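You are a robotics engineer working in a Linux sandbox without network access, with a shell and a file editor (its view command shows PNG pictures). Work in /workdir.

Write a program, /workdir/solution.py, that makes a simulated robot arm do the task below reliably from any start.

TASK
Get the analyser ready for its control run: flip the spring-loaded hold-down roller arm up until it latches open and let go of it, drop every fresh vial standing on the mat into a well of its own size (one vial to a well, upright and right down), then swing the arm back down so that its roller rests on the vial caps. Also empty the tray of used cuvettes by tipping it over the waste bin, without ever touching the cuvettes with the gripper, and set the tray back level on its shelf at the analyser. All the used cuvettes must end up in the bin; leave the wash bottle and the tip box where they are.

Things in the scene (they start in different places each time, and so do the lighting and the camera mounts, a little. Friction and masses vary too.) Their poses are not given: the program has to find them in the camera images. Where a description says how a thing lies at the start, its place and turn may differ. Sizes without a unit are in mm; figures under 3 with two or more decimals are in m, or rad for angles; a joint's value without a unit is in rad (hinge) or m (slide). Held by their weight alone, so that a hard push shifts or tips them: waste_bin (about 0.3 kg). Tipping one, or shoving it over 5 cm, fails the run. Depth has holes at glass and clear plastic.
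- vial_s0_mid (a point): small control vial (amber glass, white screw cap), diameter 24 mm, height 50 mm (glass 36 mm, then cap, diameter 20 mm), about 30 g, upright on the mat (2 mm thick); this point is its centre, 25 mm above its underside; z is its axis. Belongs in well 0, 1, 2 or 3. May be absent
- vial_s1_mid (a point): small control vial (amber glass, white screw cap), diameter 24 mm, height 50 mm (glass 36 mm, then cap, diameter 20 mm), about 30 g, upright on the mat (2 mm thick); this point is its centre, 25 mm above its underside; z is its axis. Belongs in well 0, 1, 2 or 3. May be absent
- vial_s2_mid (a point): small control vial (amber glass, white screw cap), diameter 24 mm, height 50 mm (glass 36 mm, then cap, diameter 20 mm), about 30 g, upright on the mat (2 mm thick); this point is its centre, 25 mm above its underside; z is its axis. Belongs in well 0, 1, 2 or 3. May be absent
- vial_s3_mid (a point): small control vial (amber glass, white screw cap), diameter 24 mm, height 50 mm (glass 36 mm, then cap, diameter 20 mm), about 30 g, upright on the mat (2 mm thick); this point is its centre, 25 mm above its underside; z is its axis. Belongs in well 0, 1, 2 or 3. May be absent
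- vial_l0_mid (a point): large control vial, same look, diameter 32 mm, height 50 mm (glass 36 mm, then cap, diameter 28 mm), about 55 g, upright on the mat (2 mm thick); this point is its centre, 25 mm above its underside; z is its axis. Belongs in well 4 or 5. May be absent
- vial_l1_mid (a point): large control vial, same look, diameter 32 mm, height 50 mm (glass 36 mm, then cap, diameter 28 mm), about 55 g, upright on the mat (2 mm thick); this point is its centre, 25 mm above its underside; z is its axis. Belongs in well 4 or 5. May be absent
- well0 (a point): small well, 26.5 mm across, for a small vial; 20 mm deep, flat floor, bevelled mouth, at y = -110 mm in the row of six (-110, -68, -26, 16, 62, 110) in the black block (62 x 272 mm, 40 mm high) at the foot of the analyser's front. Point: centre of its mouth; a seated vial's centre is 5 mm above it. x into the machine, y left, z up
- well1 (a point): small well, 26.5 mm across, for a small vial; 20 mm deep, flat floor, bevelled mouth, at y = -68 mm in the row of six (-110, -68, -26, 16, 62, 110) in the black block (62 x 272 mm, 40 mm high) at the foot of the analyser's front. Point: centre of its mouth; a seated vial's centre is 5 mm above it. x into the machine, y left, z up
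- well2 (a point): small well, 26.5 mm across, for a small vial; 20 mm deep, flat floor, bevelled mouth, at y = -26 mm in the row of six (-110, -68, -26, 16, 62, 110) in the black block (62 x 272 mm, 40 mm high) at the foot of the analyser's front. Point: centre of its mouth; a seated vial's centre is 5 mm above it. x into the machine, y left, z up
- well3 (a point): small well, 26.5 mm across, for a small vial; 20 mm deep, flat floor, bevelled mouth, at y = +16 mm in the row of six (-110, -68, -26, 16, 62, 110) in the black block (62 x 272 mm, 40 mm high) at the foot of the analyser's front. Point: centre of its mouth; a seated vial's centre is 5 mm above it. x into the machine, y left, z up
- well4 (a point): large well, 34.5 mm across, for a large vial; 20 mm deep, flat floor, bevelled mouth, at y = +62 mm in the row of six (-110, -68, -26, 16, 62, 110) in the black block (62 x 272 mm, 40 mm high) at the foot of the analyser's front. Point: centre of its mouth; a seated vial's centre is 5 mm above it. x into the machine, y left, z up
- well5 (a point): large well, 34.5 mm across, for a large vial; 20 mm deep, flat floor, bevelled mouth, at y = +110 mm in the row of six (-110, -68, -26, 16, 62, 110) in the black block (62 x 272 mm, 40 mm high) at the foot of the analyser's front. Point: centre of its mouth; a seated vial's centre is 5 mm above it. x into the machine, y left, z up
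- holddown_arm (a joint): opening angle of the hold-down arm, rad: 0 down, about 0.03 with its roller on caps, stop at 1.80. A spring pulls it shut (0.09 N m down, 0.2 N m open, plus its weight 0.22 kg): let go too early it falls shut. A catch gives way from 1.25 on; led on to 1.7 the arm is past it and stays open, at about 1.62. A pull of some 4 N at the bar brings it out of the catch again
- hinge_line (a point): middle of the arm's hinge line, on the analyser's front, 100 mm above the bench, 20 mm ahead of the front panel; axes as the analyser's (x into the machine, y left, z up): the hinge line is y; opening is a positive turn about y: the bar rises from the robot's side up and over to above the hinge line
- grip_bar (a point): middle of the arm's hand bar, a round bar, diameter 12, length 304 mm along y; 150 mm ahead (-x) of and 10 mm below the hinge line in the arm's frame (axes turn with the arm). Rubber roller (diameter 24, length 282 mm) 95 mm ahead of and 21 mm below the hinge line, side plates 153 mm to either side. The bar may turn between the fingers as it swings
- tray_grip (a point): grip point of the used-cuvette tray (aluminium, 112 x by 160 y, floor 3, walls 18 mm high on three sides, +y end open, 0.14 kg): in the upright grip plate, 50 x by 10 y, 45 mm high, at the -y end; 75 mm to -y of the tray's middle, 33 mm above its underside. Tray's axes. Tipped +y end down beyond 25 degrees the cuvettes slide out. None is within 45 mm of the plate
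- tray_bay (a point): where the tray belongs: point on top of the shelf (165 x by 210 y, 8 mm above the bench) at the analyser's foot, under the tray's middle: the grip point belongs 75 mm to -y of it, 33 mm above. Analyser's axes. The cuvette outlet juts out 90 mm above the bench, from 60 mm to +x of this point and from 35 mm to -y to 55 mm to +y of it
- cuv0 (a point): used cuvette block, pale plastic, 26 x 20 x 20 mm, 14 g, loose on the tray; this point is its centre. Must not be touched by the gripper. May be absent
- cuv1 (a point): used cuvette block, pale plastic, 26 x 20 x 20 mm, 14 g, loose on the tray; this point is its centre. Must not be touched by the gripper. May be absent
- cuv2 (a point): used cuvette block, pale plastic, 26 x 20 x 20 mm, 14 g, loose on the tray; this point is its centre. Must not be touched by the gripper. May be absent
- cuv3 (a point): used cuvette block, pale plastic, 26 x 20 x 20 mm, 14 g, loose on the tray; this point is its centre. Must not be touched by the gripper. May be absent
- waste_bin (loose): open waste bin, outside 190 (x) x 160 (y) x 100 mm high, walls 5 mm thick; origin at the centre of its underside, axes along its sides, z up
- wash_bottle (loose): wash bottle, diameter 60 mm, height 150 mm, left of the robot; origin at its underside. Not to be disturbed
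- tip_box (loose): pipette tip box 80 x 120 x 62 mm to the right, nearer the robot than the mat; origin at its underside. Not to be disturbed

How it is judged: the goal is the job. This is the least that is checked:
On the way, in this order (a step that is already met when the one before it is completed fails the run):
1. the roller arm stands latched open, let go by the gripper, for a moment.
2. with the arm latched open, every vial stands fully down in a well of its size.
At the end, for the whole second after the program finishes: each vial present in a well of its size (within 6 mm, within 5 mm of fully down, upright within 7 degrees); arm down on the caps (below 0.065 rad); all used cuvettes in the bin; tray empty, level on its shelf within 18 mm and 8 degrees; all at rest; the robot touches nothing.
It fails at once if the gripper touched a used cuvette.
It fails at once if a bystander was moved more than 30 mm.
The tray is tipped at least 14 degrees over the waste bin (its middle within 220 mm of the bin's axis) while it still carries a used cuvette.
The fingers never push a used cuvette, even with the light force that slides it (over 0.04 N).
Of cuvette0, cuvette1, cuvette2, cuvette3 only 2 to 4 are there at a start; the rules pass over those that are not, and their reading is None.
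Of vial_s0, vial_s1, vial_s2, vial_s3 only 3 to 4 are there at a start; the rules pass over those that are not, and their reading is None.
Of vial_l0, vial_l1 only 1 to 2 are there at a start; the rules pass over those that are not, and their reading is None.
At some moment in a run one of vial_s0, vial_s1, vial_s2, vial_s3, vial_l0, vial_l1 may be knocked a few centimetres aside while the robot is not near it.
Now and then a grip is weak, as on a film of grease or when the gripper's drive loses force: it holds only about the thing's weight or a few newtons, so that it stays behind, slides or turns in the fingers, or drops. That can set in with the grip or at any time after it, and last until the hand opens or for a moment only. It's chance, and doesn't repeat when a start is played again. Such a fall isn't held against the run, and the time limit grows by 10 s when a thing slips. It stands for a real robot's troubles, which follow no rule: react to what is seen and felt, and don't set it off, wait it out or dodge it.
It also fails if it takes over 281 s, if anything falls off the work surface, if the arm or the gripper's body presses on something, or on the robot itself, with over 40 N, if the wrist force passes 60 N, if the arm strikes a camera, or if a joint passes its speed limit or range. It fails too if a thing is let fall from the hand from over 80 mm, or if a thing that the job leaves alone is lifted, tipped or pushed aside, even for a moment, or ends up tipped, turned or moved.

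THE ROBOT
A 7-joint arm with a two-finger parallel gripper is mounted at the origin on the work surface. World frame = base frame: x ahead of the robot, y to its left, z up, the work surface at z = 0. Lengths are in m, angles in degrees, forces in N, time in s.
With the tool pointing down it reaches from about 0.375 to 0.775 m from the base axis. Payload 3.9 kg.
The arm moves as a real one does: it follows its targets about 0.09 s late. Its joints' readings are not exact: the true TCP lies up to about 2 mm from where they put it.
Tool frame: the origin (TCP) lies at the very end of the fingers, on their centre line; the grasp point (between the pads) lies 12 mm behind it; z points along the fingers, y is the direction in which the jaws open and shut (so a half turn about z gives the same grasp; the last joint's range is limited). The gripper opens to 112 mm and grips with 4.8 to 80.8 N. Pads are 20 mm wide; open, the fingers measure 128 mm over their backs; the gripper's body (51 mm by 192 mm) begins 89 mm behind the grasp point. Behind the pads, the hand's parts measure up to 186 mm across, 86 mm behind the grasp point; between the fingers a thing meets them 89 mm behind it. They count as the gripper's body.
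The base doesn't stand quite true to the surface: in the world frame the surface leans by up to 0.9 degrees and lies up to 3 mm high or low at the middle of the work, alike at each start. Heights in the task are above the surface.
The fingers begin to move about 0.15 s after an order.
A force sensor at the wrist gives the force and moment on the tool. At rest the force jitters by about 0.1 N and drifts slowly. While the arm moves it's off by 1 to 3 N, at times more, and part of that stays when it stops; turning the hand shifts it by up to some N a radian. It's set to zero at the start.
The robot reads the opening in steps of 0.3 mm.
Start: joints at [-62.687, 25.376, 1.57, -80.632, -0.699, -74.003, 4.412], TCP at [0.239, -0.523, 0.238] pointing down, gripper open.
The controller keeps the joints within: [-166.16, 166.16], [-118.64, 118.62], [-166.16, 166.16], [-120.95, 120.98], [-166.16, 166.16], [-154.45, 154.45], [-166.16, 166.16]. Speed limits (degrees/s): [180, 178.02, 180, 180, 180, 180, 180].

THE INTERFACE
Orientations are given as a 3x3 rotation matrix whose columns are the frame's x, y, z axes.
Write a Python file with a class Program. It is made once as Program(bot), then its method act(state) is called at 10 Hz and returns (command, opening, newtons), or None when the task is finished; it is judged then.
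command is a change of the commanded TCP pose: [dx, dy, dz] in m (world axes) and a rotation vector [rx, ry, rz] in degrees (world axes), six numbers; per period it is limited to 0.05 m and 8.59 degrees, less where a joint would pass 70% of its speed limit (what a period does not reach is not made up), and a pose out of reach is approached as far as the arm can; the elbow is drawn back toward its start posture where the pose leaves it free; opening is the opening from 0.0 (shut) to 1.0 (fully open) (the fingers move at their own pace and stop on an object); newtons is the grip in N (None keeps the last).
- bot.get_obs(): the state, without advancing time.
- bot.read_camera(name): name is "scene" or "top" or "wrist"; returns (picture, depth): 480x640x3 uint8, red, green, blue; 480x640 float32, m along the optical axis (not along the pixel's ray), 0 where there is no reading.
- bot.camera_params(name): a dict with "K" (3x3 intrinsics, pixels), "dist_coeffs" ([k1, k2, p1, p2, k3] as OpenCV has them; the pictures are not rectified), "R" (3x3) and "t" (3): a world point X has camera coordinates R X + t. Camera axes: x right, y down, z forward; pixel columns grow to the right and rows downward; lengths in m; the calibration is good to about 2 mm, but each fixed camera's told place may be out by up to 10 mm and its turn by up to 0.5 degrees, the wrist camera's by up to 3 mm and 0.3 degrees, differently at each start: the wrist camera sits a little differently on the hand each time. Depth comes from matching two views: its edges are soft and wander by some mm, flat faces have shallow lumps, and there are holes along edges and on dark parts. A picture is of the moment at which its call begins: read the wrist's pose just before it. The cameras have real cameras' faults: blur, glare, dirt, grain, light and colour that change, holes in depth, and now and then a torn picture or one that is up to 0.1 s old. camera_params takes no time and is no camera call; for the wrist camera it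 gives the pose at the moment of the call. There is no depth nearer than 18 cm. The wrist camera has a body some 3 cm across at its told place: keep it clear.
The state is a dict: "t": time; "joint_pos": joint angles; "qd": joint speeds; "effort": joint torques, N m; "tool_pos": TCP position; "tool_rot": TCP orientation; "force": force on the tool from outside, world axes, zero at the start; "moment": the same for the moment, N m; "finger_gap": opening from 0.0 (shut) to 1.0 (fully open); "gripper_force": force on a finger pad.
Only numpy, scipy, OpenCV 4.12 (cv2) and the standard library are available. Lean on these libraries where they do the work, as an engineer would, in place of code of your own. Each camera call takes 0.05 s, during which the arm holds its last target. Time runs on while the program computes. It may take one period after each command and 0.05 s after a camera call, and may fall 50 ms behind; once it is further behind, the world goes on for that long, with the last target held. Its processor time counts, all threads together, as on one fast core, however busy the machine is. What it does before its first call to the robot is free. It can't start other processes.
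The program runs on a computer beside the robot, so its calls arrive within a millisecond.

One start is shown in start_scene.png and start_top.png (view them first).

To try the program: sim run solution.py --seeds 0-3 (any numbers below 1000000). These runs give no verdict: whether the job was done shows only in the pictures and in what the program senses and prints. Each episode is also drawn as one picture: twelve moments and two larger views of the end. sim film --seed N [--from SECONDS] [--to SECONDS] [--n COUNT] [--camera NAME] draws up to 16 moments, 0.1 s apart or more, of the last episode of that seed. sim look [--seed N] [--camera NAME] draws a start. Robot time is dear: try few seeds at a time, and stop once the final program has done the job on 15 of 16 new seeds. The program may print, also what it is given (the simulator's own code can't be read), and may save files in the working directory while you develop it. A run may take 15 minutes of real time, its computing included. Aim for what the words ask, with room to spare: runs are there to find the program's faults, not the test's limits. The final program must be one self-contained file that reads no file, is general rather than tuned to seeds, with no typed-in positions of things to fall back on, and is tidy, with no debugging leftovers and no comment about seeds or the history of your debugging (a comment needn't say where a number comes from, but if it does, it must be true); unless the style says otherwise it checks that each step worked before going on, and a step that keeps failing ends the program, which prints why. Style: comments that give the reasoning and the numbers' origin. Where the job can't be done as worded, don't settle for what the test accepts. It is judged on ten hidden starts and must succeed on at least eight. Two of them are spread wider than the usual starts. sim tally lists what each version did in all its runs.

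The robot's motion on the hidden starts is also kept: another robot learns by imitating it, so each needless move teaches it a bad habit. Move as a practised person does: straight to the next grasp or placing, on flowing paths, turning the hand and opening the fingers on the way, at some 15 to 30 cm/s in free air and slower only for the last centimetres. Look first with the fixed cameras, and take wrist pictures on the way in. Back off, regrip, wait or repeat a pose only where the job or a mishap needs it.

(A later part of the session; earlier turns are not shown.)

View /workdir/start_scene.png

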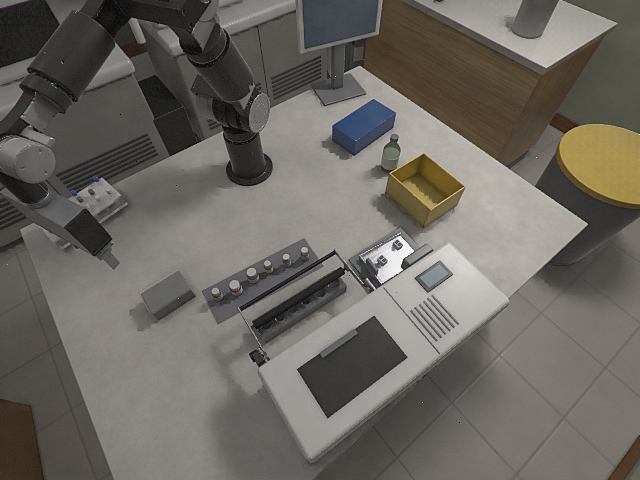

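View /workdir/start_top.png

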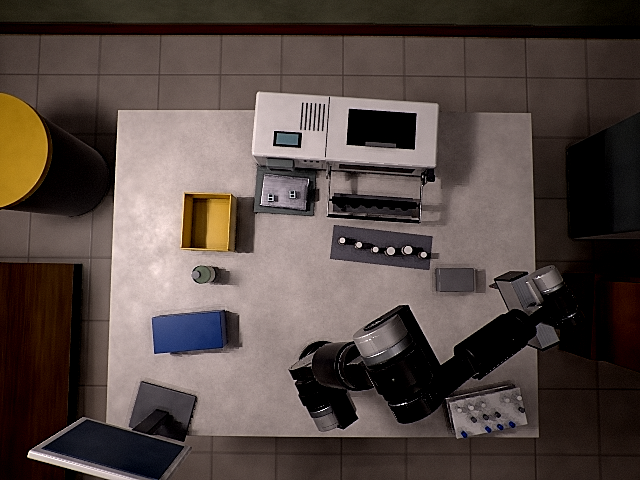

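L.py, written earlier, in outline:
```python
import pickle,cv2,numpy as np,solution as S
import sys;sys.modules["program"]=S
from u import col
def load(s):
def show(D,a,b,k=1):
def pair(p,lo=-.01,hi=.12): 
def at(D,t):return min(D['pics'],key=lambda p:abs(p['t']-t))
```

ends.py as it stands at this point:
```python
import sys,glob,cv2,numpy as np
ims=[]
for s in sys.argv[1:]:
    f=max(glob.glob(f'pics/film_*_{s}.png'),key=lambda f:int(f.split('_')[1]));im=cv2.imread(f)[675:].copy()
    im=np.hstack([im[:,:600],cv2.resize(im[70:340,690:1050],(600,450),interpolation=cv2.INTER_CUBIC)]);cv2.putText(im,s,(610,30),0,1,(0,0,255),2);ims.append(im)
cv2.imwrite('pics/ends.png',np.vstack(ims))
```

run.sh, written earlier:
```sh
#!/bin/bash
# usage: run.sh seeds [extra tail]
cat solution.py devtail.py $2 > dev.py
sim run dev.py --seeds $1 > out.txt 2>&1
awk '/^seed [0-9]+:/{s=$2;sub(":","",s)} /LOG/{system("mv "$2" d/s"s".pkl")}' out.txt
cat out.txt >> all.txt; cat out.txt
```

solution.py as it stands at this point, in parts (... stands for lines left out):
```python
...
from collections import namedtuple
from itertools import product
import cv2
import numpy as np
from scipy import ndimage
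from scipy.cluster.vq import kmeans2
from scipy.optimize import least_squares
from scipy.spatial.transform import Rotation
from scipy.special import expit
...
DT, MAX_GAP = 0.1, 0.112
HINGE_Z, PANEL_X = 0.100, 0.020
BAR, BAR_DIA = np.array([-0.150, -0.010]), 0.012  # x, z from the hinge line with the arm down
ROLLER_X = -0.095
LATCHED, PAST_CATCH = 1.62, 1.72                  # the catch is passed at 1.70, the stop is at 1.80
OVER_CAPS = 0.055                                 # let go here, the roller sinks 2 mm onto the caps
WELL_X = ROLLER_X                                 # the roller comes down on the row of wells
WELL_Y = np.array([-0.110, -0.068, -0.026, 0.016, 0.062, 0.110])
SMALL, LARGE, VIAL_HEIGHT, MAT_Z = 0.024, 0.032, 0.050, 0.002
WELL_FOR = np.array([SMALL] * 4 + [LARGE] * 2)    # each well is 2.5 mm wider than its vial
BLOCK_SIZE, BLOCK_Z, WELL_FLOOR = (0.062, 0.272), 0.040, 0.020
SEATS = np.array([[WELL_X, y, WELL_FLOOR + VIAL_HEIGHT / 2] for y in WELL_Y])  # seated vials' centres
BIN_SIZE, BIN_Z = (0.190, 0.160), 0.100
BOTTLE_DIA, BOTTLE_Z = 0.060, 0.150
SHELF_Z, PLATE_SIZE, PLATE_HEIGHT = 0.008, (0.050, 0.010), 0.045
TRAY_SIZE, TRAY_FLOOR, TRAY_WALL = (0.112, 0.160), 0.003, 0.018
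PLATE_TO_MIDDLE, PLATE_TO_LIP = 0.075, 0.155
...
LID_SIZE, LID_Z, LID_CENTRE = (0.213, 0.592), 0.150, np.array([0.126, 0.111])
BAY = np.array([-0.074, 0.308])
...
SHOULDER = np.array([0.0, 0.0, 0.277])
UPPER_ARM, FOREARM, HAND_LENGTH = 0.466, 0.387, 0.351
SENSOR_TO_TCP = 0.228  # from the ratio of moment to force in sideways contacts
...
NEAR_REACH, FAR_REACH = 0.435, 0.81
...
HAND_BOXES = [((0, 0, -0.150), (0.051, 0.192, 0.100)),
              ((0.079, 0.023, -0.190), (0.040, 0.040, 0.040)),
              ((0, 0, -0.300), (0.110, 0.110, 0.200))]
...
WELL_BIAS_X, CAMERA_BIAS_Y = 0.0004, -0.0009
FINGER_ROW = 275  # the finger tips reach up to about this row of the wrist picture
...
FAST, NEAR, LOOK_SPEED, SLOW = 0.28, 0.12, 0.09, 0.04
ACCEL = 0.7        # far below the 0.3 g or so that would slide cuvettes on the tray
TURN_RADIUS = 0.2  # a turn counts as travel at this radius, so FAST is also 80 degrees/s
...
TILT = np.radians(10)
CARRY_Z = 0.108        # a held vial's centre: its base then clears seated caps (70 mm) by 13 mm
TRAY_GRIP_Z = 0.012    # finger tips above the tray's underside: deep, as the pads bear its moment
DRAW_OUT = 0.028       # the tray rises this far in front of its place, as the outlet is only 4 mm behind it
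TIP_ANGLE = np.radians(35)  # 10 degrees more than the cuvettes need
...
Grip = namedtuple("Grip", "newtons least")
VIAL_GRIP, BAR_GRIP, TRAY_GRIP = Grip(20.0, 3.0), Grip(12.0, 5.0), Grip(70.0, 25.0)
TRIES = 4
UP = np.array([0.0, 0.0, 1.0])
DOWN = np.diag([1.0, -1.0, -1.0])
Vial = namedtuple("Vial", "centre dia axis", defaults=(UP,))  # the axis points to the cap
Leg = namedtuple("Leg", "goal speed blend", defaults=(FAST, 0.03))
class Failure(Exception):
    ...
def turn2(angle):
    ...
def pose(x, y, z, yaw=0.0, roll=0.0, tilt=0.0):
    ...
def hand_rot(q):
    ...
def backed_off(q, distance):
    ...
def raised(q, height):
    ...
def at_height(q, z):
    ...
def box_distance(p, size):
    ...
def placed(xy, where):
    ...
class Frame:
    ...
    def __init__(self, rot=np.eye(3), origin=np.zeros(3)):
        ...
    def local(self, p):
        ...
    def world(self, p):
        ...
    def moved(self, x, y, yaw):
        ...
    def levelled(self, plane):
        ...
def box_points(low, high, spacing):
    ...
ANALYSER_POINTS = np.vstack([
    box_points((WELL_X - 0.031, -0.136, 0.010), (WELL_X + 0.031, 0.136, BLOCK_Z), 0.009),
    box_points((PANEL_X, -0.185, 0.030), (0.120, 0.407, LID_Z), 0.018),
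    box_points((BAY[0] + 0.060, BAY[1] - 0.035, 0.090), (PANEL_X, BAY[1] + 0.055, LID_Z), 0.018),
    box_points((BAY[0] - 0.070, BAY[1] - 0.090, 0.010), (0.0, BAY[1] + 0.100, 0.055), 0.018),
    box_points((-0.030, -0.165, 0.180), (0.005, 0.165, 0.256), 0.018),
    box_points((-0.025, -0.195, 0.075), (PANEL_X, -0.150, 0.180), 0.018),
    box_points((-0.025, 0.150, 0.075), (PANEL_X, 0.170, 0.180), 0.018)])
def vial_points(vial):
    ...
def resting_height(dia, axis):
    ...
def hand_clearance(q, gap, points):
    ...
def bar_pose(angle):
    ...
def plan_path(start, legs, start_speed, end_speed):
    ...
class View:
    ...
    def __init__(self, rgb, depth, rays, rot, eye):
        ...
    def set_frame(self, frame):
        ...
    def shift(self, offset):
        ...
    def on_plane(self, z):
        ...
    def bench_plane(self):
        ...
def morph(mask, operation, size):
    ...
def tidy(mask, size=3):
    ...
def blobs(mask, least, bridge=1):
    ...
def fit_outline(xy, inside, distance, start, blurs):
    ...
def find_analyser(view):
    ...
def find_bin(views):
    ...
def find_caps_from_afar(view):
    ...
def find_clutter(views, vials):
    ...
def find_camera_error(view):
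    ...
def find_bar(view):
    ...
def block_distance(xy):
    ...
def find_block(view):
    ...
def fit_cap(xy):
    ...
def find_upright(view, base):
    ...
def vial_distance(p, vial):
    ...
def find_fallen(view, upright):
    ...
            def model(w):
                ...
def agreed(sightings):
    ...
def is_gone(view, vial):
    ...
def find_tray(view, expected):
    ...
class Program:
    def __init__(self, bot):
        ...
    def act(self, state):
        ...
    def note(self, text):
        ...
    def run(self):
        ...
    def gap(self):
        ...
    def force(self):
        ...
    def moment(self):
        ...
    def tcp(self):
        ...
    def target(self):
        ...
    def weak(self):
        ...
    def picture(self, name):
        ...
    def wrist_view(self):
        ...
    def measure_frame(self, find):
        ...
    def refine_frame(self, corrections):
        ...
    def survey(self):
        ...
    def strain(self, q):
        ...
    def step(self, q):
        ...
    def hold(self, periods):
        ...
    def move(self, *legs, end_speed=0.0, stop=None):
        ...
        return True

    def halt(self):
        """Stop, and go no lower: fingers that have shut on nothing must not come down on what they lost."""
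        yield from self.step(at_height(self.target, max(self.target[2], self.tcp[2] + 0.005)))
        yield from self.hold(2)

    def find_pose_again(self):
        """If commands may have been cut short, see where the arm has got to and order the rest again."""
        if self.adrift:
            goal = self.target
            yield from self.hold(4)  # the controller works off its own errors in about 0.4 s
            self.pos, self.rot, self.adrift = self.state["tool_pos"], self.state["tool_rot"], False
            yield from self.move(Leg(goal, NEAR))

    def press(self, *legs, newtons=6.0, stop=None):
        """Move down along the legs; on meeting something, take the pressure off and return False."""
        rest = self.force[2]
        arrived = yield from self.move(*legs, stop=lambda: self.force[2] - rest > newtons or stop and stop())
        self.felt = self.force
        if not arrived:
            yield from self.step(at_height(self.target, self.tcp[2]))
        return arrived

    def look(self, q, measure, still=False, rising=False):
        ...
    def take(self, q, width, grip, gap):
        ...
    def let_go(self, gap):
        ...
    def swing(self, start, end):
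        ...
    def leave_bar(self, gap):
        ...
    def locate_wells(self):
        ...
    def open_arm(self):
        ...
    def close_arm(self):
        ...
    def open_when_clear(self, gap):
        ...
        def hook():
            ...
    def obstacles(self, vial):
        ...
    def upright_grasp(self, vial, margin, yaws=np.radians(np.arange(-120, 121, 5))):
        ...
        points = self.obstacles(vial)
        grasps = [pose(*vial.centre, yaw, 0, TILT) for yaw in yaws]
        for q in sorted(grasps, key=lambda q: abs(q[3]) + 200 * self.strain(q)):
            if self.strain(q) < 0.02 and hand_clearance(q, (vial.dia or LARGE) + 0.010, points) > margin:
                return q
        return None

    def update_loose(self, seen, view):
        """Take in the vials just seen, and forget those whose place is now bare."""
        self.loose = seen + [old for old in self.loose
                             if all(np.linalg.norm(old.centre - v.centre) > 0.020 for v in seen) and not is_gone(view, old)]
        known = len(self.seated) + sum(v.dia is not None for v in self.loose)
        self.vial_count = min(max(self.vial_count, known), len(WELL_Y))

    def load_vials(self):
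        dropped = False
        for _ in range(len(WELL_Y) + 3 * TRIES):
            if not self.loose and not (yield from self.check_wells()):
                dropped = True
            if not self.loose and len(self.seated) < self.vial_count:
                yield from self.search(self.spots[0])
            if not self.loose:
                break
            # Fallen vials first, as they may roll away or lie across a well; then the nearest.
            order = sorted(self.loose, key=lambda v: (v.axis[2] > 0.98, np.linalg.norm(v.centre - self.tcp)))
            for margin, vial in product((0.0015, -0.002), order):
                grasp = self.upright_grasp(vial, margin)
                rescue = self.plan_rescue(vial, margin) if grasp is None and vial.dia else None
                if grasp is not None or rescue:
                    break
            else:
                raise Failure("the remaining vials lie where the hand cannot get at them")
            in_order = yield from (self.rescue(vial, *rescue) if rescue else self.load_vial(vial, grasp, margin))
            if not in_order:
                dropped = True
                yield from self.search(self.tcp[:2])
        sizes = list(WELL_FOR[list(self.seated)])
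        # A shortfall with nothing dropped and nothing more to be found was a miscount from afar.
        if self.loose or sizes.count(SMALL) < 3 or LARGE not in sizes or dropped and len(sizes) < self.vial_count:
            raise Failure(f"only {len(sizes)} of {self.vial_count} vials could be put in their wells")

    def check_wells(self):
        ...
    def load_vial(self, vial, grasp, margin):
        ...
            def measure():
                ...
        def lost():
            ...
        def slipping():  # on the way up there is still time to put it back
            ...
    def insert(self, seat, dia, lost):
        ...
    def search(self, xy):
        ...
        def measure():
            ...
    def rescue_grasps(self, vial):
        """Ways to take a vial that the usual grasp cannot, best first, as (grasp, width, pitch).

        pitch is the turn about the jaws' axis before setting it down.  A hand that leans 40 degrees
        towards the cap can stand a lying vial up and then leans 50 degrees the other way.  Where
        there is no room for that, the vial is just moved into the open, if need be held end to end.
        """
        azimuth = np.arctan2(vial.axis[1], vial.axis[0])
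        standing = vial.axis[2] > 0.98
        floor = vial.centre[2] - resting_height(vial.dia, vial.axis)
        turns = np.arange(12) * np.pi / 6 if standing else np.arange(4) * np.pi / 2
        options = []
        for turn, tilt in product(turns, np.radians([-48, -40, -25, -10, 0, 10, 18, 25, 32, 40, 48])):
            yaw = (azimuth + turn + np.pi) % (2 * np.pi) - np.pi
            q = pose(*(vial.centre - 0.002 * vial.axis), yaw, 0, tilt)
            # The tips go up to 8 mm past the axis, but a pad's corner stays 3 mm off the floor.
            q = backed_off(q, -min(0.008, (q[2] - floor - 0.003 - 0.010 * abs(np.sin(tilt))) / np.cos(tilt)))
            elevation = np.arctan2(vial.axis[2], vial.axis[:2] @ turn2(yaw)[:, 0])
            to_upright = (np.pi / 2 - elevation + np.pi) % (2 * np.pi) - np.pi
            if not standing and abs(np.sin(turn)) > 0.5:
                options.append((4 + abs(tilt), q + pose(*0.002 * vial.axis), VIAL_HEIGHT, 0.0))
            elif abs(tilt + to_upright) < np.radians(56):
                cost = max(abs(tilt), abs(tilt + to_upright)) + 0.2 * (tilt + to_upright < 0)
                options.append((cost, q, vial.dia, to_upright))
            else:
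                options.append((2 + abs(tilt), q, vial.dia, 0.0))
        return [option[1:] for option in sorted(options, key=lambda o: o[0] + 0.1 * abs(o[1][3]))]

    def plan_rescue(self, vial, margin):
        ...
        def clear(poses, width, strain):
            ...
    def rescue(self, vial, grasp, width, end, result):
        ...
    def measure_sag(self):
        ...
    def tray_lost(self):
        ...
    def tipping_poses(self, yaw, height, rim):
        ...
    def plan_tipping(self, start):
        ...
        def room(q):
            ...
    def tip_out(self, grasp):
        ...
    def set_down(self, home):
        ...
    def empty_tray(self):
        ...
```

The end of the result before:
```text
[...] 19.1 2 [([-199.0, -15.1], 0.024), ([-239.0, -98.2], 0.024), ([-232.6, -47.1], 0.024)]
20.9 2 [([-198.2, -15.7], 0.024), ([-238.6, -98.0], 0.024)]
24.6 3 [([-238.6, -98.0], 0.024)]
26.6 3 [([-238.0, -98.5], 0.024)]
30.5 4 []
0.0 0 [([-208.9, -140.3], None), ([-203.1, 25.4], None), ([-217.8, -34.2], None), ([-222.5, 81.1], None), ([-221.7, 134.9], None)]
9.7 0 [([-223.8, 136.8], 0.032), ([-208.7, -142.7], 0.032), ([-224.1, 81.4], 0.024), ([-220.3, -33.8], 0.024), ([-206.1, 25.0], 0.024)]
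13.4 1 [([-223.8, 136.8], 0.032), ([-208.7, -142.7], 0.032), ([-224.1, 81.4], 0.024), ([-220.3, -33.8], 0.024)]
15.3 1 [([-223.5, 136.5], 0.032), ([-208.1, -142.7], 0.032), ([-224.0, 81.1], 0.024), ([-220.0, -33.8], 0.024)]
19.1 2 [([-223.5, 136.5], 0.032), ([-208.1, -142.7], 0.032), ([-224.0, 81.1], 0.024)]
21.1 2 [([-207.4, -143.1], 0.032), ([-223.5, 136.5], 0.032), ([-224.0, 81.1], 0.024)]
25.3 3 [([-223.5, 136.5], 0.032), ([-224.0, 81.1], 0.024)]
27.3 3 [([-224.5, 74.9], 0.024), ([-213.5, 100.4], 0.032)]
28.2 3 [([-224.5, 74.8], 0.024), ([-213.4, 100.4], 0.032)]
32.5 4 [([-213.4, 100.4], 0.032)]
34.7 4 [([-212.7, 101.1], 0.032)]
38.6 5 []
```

```bash
cd /workdir && cat > e12.py <<'E'
exec(open('ed.py').read())
span("    def update_loose(self","    def load_vials(self",'''    def update_loose(self, seen, view):
        """Take in the vials just seen, and forget those whose place is now bare."""
        def apart(vial, others, distance):
            return all(np.linalg.norm(vial.centre - other.centre) > distance for other in others)

        new = [vial for vial in seen if apart(vial, self.loose, 0.020)]
        unseen = [old for old in self.loose if apart(old, seen, 0.020) and not is_gone(view, old)]
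        # An unseen one near a new one may be the same vial, knocked aside: it becomes a mere sighting.
        self.loose = seen + [old if apart(old, new, 0.09) else old._replace(dia=None) for old in unseen]
        known = len(self.seated) + sum(v.dia is not None for v in self.loose)
        self.vial_count = min(max(self.vial_count, known), len(WELL_Y))

''')
span("    def find_pose_again(self","    def press(self",'''    def find_pose_again(self):
        """If commands may have been cut short, see where the arm has got to and order the rest again."""
        if not self.adrift:
            return
        goal, self.adrift = self.target, False
        yield from self.hold(4)  # in 0.4 s the controller works off its own errors to 2 or 3 mm
        turn = Rotation.from_matrix(self.rot @ self.state["tool_rot"].T).magnitude()
        if np.linalg.norm(self.pos - self.state["tool_pos"]) + TURN_RADIUS * turn > 0.004:
            self.pos, self.rot = self.state["tool_pos"], self.state["tool_rot"]
            yield from self.move(Leg(goal, NEAR))

''')
save()
E
python3 e12.py; python3 -c "
from L import *
D=load(40);show(D,37.6,39.6,1);print();show(D,41.8,46.5,2)"
```

```text
37.64 [-162.7  -52.1  182.2] [ 33.1  -7.5 -16.6] [-6.  0. 17.] F [-1.3  0.1 -0.7] gap 36.0 gf 0.0 [ -16   16   -6 -107    8  -43  -18]
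37.74 [-146.3  -56.3  172.4] [ 31.2  -7.  -19.3] [-6.  0. 18.] F [-0.8 -0.7 -1.2] gap 36.0 gf 0.0 [ -16   18   -5 -106    8  -41  -18]
37.84 [-130.2  -60.4  162. ] [ 21.   -4.4 -24.6] [-6.  0. 18.] F [-0.9  0.   0. ] gap 36.0 gf 0.0 [ -17   20   -5 -105    9  -39  -18]
37.94 [-117.5  -63.6  148.7] [  8.3  -1.2 -21.7] [-6.  0. 18.] F [-0.3 -0.   0.7] gap 36.0 gf 0.0 [ -17   22   -5 -105    9  -37  -18]
38.04 [-110.2  -65.4  136. ] [  0.9   0.6 -12.4] [-6.  0. 18.] F [ 0.4 -0.3  0.7] gap 36.0 gf 0.0 [ -17   23   -4 -105   10  -35  -18]
38.14 [-109.8  -65.1  126.8] [  2.8   0.  -10.2] [-6.  0. 18.] F [-0.9 -0.2 -0.8] gap 36.0 gf 0.0 [ -17   24   -4 -106   10  -33  -18]
38.24 [-108.6  -65.2  123. ] [  6.1  -0.4 -20.4] [-6.  0. 18.] F [-1.5 -0.5  0.4] gap 36.0 gf 0.0 [ -18   24   -4 -106   10  -33  -18]
38.34 [-104.8  -66.   115.9] [  8.   -0.2 -30.7] [-6.  0. 18.] F [-0.7  0.   1.1] gap 36.0 gf 0.0 [ -18   25   -3 -106   10  -32  -18]
38.44 [-100.1  -66.5  100.9] [  7.2  -0.2 -28.1] [-6.  0. 18.] F [-0.7 -0.4  0.5] gap 36.0 gf 0.0 [ -18   27   -3 -106   10  -30  -18]
38.54 [-95.9 -66.8  83.4] [  6.8  -0.3 -22.3] [-6.  0. 18.] F [-1.2 -0.6 -0.4] gap 36.0 gf 0.0 [ -18   29   -3 -106   11  -28  -18]
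38.64 [-92.8 -67.   69.6] [  7.   -0.5 -18.6] [-6.  0. 18.] F [-0.7 -0.7 -0.1] gap 36.0 gf 0.0 [ -18   30   -2 -106   11  -27  -19]
38.74 [-90.2 -67.1  57.8] [  5.5  -0.4 -10.4] [-6.  0. 18.] F [-0.3 -0.3  0.6] gap 36.0 gf 0.0 [ -19   31   -2 -106   11  -25  -19]
38.84 [-88.9 -67.   48.3] [ 4.2 -0.6 -0.9] [-6.  0. 18.] F [-1.  -0.1 -1.4] gap 36.0 gf 0.1 [ -19   32   -2 -106   11  -25  -19]
38.94 [-88.3 -67.1  46.2] [ 3.6 -0.4  1.2] [-6.  0. 18.] F [-19.2   7.9  29.1] gap 36.0 gf 14.5 [ -19   33   -2 -106   11  -25  -19]
39.04 [-88.1 -67.6  46.4] [3.4 0.1 1.1] [-6.  0. 18.] F [-12.   -3.6  21.3] gap 33.4 gf 10.9 [ -19   33   -2 -106   11  -24  -19]
39.14 [-86.3 -69.   47.1] [1.6 1.4 3.7] [-6.  0. 18.] F [-4.2 -5.5  5. ] gap 23.8 gf 19.8 [ -19   33   -2 -106   11  -24  -19]
39.24 [-86.2 -69.1  47.1] [ 1.5  1.5 13.5] [-6.  0. 18.] F [-4.1 -3.9  1.4] gap 23.8 gf 19.9 [ -19   33   -2 -106   11  -24  -19]
39.34 [-86.2 -68.6  48.6] [ 1.5  1.  28.5] [-6.  0. 18.] F [-0.6 -6.5 -3.2] gap 23.8 gf 19.6 [ -19   33   -2 -106   11  -25  -19]
39.44 [-86.2 -66.9  57.6] [ 1.1 -1.  38.8] [-6.  0. 18.] F [-1.2 -0.1 -1.1] gap 23.8 gf 19.5 [ -19   32   -2 -105   11  -26  -18]
39.54 [-86.  -66.5  74.3] [-5.2 -5.  37.8] [-5.  0. 19.] F [-1.5 -0.8 -0.8] gap 23.8 gf 19.5 [ -19   30   -2 -104   11  -28  -18]

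41.84 [-268.8 -177.9   31.5] [-0.1  0.2 -5.2] [30.  0. 43.] F [-0.9 -1.  -0.7] gap 23.8 gf 19.5 [ -81   38   19 -114   50  -44 -133]
42.04 [-269.2 -177.1   26.4] [ 0.3 -0.6 -5.1] [30.  0. 43.] F [-1.5 -1.5 -1.1] gap 23.8 gf 19.5 [ -81   39   18 -114   51  -44 -134]
42.24 [-269.7 -176.2   20.9] [ 0.8 -1.6 -3.7] [30.  0. 43.] F [-1.2 -1.  -1.4] gap 23.8 gf 19.5 [ -81   39   18 -114   51  -43 -135]
42.44 [-268.9 -176.7   18.4] [ 0.  -1.   0.5] [30.  0. 43.] F [-5.1  0.1 13.4] gap 23.5 gf 19.9 [ -81   40   18 -114   51  -43 -135]
42.64 [-269.2 -177.1   18.1] [ 0.3 -0.7  0.7] [30.  0. 43.] F [-0.7 -1.6 -0.6] gap 26.1 gf 0.0 [ -80   40   17 -114   51  -43 -135]
42.84 [-269.7 -178.4   18. ] [-7.  -3.9 10.6] [30.  0. 43.] F [-0.9 -1.7 -0.8] gap 35.7 gf 0.0 [ -80   40   17 -114   52  -44 -136]
43.04 [-276.4 -179.9   29.5] [-17.4 -12.2  20.2] [30.  0. 43.] F [-0.7 -0.6 -1.3] gap 36.0 gf 0.0 [ -80   38   16 -114   51  -46 -135]
43.24 [-293.4 -191.7   52.4] [-13.3  -7.9  22.2] [30.  0. 43.] F [-0.7 -0.9  0.2] gap 36.0 gf 0.0 [ -82   36   15 -113   49  -50 -134]
43.44 [-305.4 -198.8   77.7] [-4.9 -2.8 25.8] [30.  0. 43.] F [-1.3 -1.8 -0.6] gap 36.0 gf 0.0 [ -82   33   13 -112   47  -53 -132]
43.64 [-310.  -202.   107.9] [ 0.6  2.  30.6] [28.  0. 40.] F [-0.4 -1.4 -2.5] gap 36.0 gf 0.0 [ -82   30   13 -111   46  -57 -129]
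43.84 [-309.8 -204.5  141. ] [ 3.8 10.8 10.3] [19.  0. 31.] F [-1.  -0.9 -0.5] gap 36.0 gf 0.0 [ -79   24   11 -112   45  -57 -120]
44.04 [-307.1 -196.6  154.7] [ 5.  10.1  6.7] [ 9.  0. 19.] F [-1.  -0.4 -0.2] gap 36.0 gf 0.0 [ -68   16    7 -114   37  -49 -100]
44.24 [-305.9 -185.9  160.5] [7.6 4.7 3.7] [ 1.  0. 11.] F [-1.4  0.9 -0.2] gap 36.0 gf 0.0 [ -57   13    4 -114   25  -46  -75]
44.44 [-299.  -183.2  163.5] [  4.8   2.7 -20.3] [ 0.  0. 10.] F [ 0.6 -0.3  1.8] gap 36.0 gf 0.0 [ -49   13    2 -112   15  -46  -56]
44.64 [-294.8 -183.7  145. ] [ 0.6  3.2 -1.8] [ 0.  0. 10.] F [-0.6 -0.7 -0.4] gap 36.0 gf 0.0 [ -48   15    2 -113   14  -44  -53]
44.84 [-296.5 -183.5  141.6] [2.3 3.  1.6] [ 0.  0. 10.] F [-0.5 -0.4  0. ] gap 36.0 gf 0.0 [ -47   16    2 -113   14  -44  -53]
45.04 [-296.1 -181.9  140.5] [1.5 0.8 2.2] [ 1.  0. 11.] F [-1.3 -0.9 -0.7] gap 36.0 gf 0.0 [ -47   16    1 -113   14  -44  -53]
45.24 [-295.1 -178.2  140. ] [ 2.5 -2.2 -5.6] [ 0.  0. 10.] F [-0.7 -0.3 -0.3] gap 36.0 gf 0.0 [ -44   16    0 -112   11  -44  -48]
45.54 [-290.7 -180.1  131.6] [  1.7   0.4 -17.7] [ 0.  0. 10.] F [-0.5 -1.1  0.7] gap 36.0 gf 0.0 [ -43   17    0 -112   10  -43  -46]
45.79 [-288.  -180.4  109.6] [  5.    2.6 -32.1] [ 0.  0. 10.] F [ 0.1 -0.   0.4] gap 34.7 gf 0.0 [ -42   19    0 -113   11  -40  -46]
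45.99 [-284.1 -179.3   73.5] [  5.8   1.8 -22.7] [ 0.  0. 10.] F [-0.4  0.2 -0.7] gap 34.1 gf 0.0 [ -42   23    0 -115   12  -35  -47]
46.19 [-279.3 -178.4   46.9] [  4.6   0.9 -16.7] [ 0.  0. 10.] F [-0.4 -0.6 -0.1] gap 34.1 gf 0.0 [ -42   26    0 -115   13  -31  -48]
46.39 [-274.9 -176.5   27.9] [ 0.8 -1.1 -0.9] [ 0.  0. 10.] F [-0.2 -0.4 -0.7] gap 34.1 gf 0.0 [ -42   28    1 -116   13  -29  -48]
```

```bash
cd /workdir && cat > e13.py <<'E'
exec(open('ed.py').read())
rep('''        turns = np.arange(12) * np.pi / 6''','''        if box_distance(vial.centre[:2] - [WELL_X, 0], BLOCK_SIZE) < 0:
            floor = max(floor, BLOCK_Z + 0.003)  # its base may be down a well, where the fingers cannot follow
        turns = np.arange(12) * np.pi / 6''')
save()
E
python3 e13.py; cp solution.py v21.py; sim run solution.py --seeds 104-107 | tee fin.txt | grep -v "vial in\|drawn\|printed"; python3 ends.py 104 105 106 107; sim tally | tail -1
```

View /workdir/pics/ends.png

```text
seed 104: ran (2.07 s, 0.23 s of it while the program computed)
  peaks (forces smoothed over 0.04 s; joint_speed as a share of its limit): {'wrist_N': 0.02, 'joint_speed': 0.0}
      0.0 s  stopped: the fixed cameras do not show the analyser, the bin and the vials
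seed 105: ran (59.88 s, 0.13 s of it while the program computed)
  peaks (forces smoothed over 0.04 s; joint_speed as a share of its limit): {'wrist_N': 15.86, 'joint_speed': 0.48}
      0.0 s  found the analyser, the bin and 5 vials
      8.9 s  the arm is latched open
     43.4 s  the arm is down
     58.5 s  the tray is empty and back on its shelf
     58.5 s  done
seed 106: ran (2.22 s, 0.37 s of it while the program computed)
  peaks (forces smoothed over 0.04 s; joint_speed as a share of its limit): {'wrist_N': 0.02, 'joint_speed': 0.0}
      0.0 s  stopped: the fixed cameras do not show the analyser, the bin and the vials
seed 107: ran (55.19 s, 0.09 s of it while the program computed)
  peaks (forces smoothed over 0.04 s; joint_speed as a share of its limit): {'wrist_N': 23.96, 'joint_speed': 0.48}
      0.0 s  found the analyser, the bin and 4 vials
      8.9 s  the arm is latched open
     41.0 s  the arm is down
     53.8 s  the tray is empty and back on its shelf
     53.8 s  done
4 run
version 25, solution.py as it stands: 4 runs, on seeds 104-107; peak wrist force 24 N, highest fall 60 mm, largest shift of a thing to be left alone 0 mm
Traceback (most recent call last):
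  File "/workdir/ends.py", line 4, in <module>
    f=max(glob.glob(f'pics/film_*_{s}.png'),key=lambda f:int(f.split('_')[1]));im=cv2.imread(f)[675:].copy()
ValueError: max() iterable argument is empty
```

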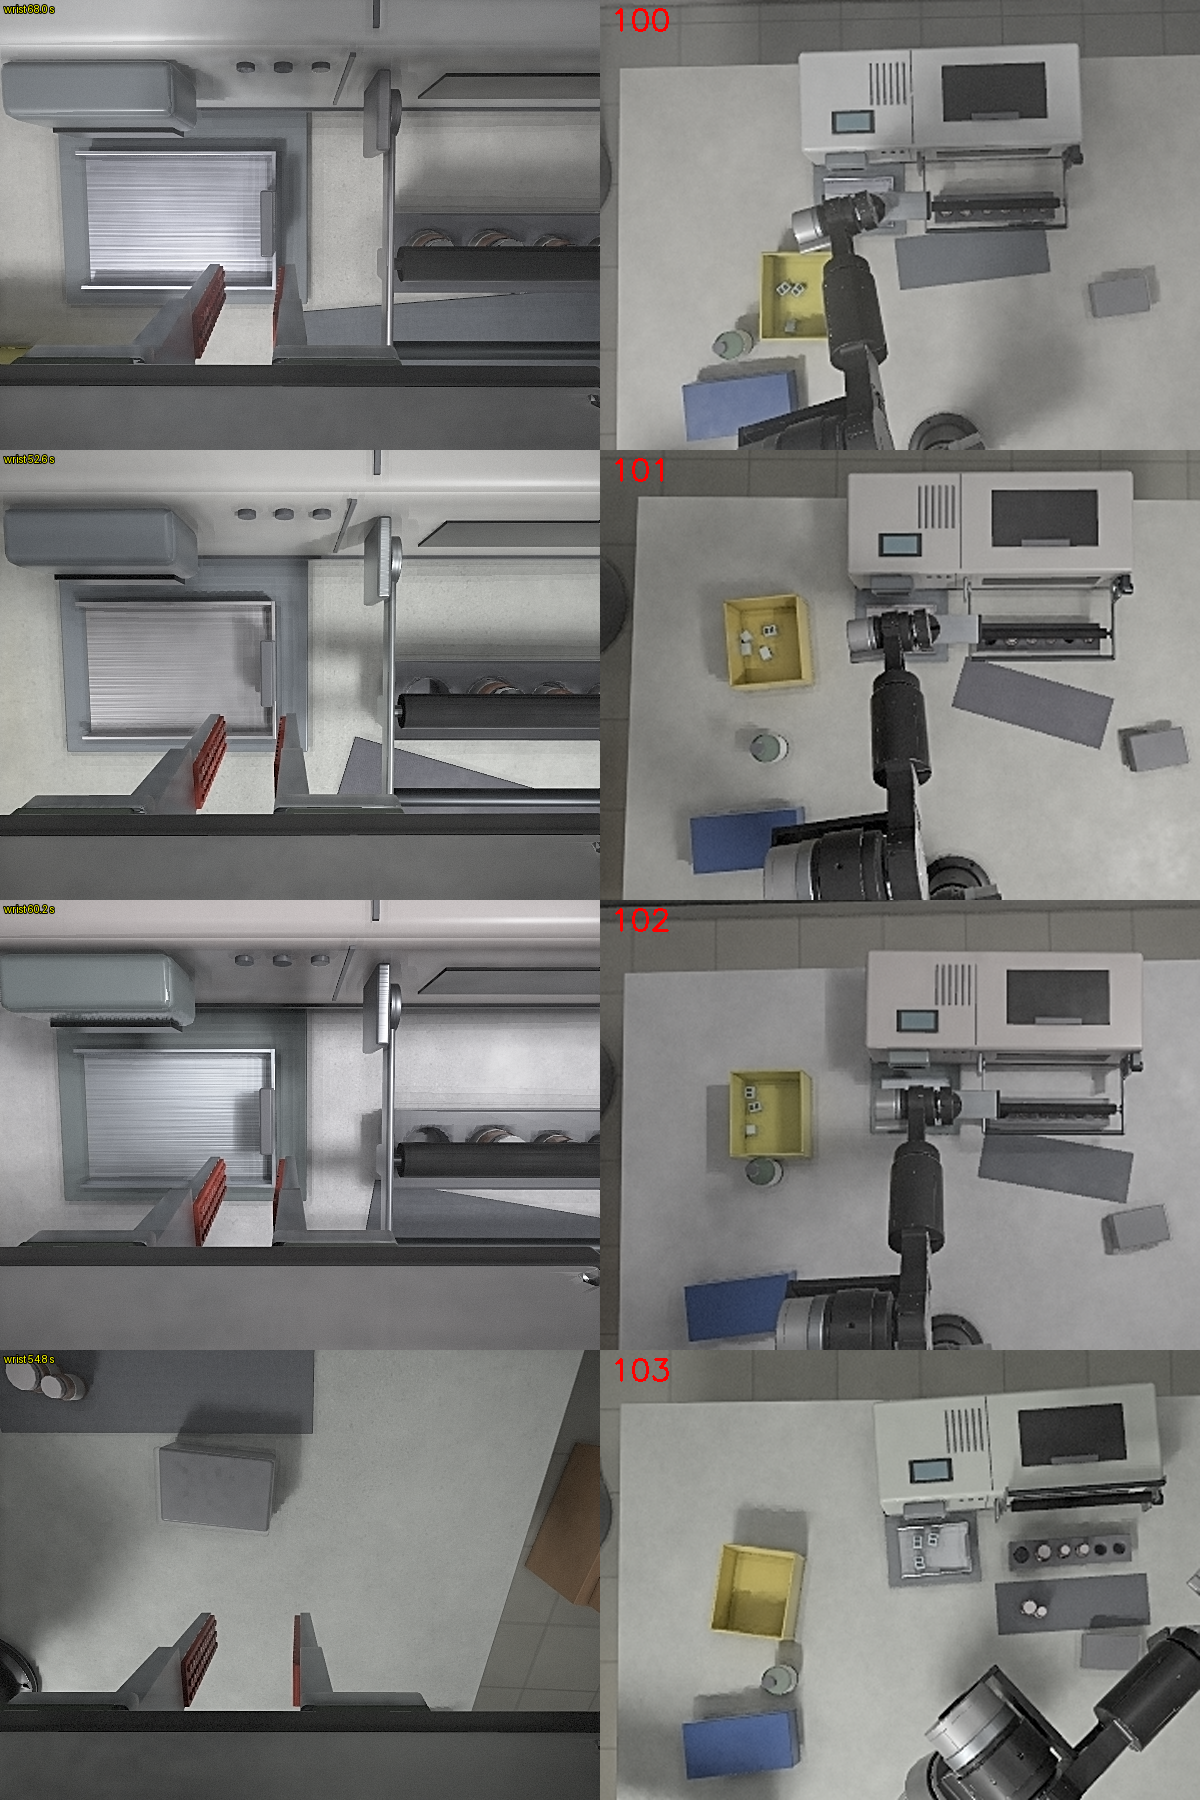

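```bash
cd /workdir && cat > exp6.py <<'E'
_Q=Program
class Program(_Q):
    def run(s):
        s.pos, s.rot = s.state["tool_pos"], s.state["tool_rot"]
        s.survey()
        yield from s.hold(1)
E
./run.sh 104,106 exp6.py | grep -v peaks; cat > t7.py <<'E'
from L import *
import sys
ims=[]
for s in sys.argv[1:]:
    D=load(s);P=[p for p in D['pics'] if p['name']!='wrist']
    for p in P[:4]:
        v=p['v'];f=S.find_analyser(v);print(s,p['name'],None if f is None else f.origin)
        if f: v.set_frame(f);print('   bin',S.find_bin([v]),len(S.find_caps_from_afar(v)))
    ims+=[pair(p,-.01,.2) for p in P[:2]]
cv2.imwrite('pics/a.png',np.vstack(ims))
E
python3 t7.py 104 106
```

View /workdir/pics/a.png

```text
seed 104: ran (1.91 s, 0.06 s of it while the program computed)
  printed:
    LOG d/r888690109.pkl
      0.0 s  stopped: the fixed cameras do not show the analyser, the bin and the vials
seed 106: ran (1.96 s, 0.11 s of it while the program computed)
  printed:
    LOG d/r888683297.pkl
      0.0 s  stopped: the fixed cameras do not show the analyser, the bin and the vials
2 run
104 top [ 0.6576 -0.1652 -0.0113]
   bin [-0.2843  0.5061 -0.1728] 5
104 scene [ 0.6755 -0.1734 -0.0036]
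   bin [-0.2892  0.5065 -0.1774] 5
104 top [ 0.6574 -0.1643 -0.0116]
   bin [-0.2831  0.5056 -0.1668] 5
104 scene [ 0.6753 -0.1738 -0.0037]
   bin [-0.2894  0.5073 -0.1714] 5
106 top [ 0.666  -0.2014 -0.0032]
   bin None 6
106 scene [ 0.671  -0.2014  0.002 ]
   bin [-0.1087  0.6074 -0.0959] 6
106 top [ 0.666  -0.2    -0.0036]
   bin None 6
106 scene [ 0.6709 -0.2008  0.0016]
   bin [-0.1083  0.607  -0.1036] 6
```

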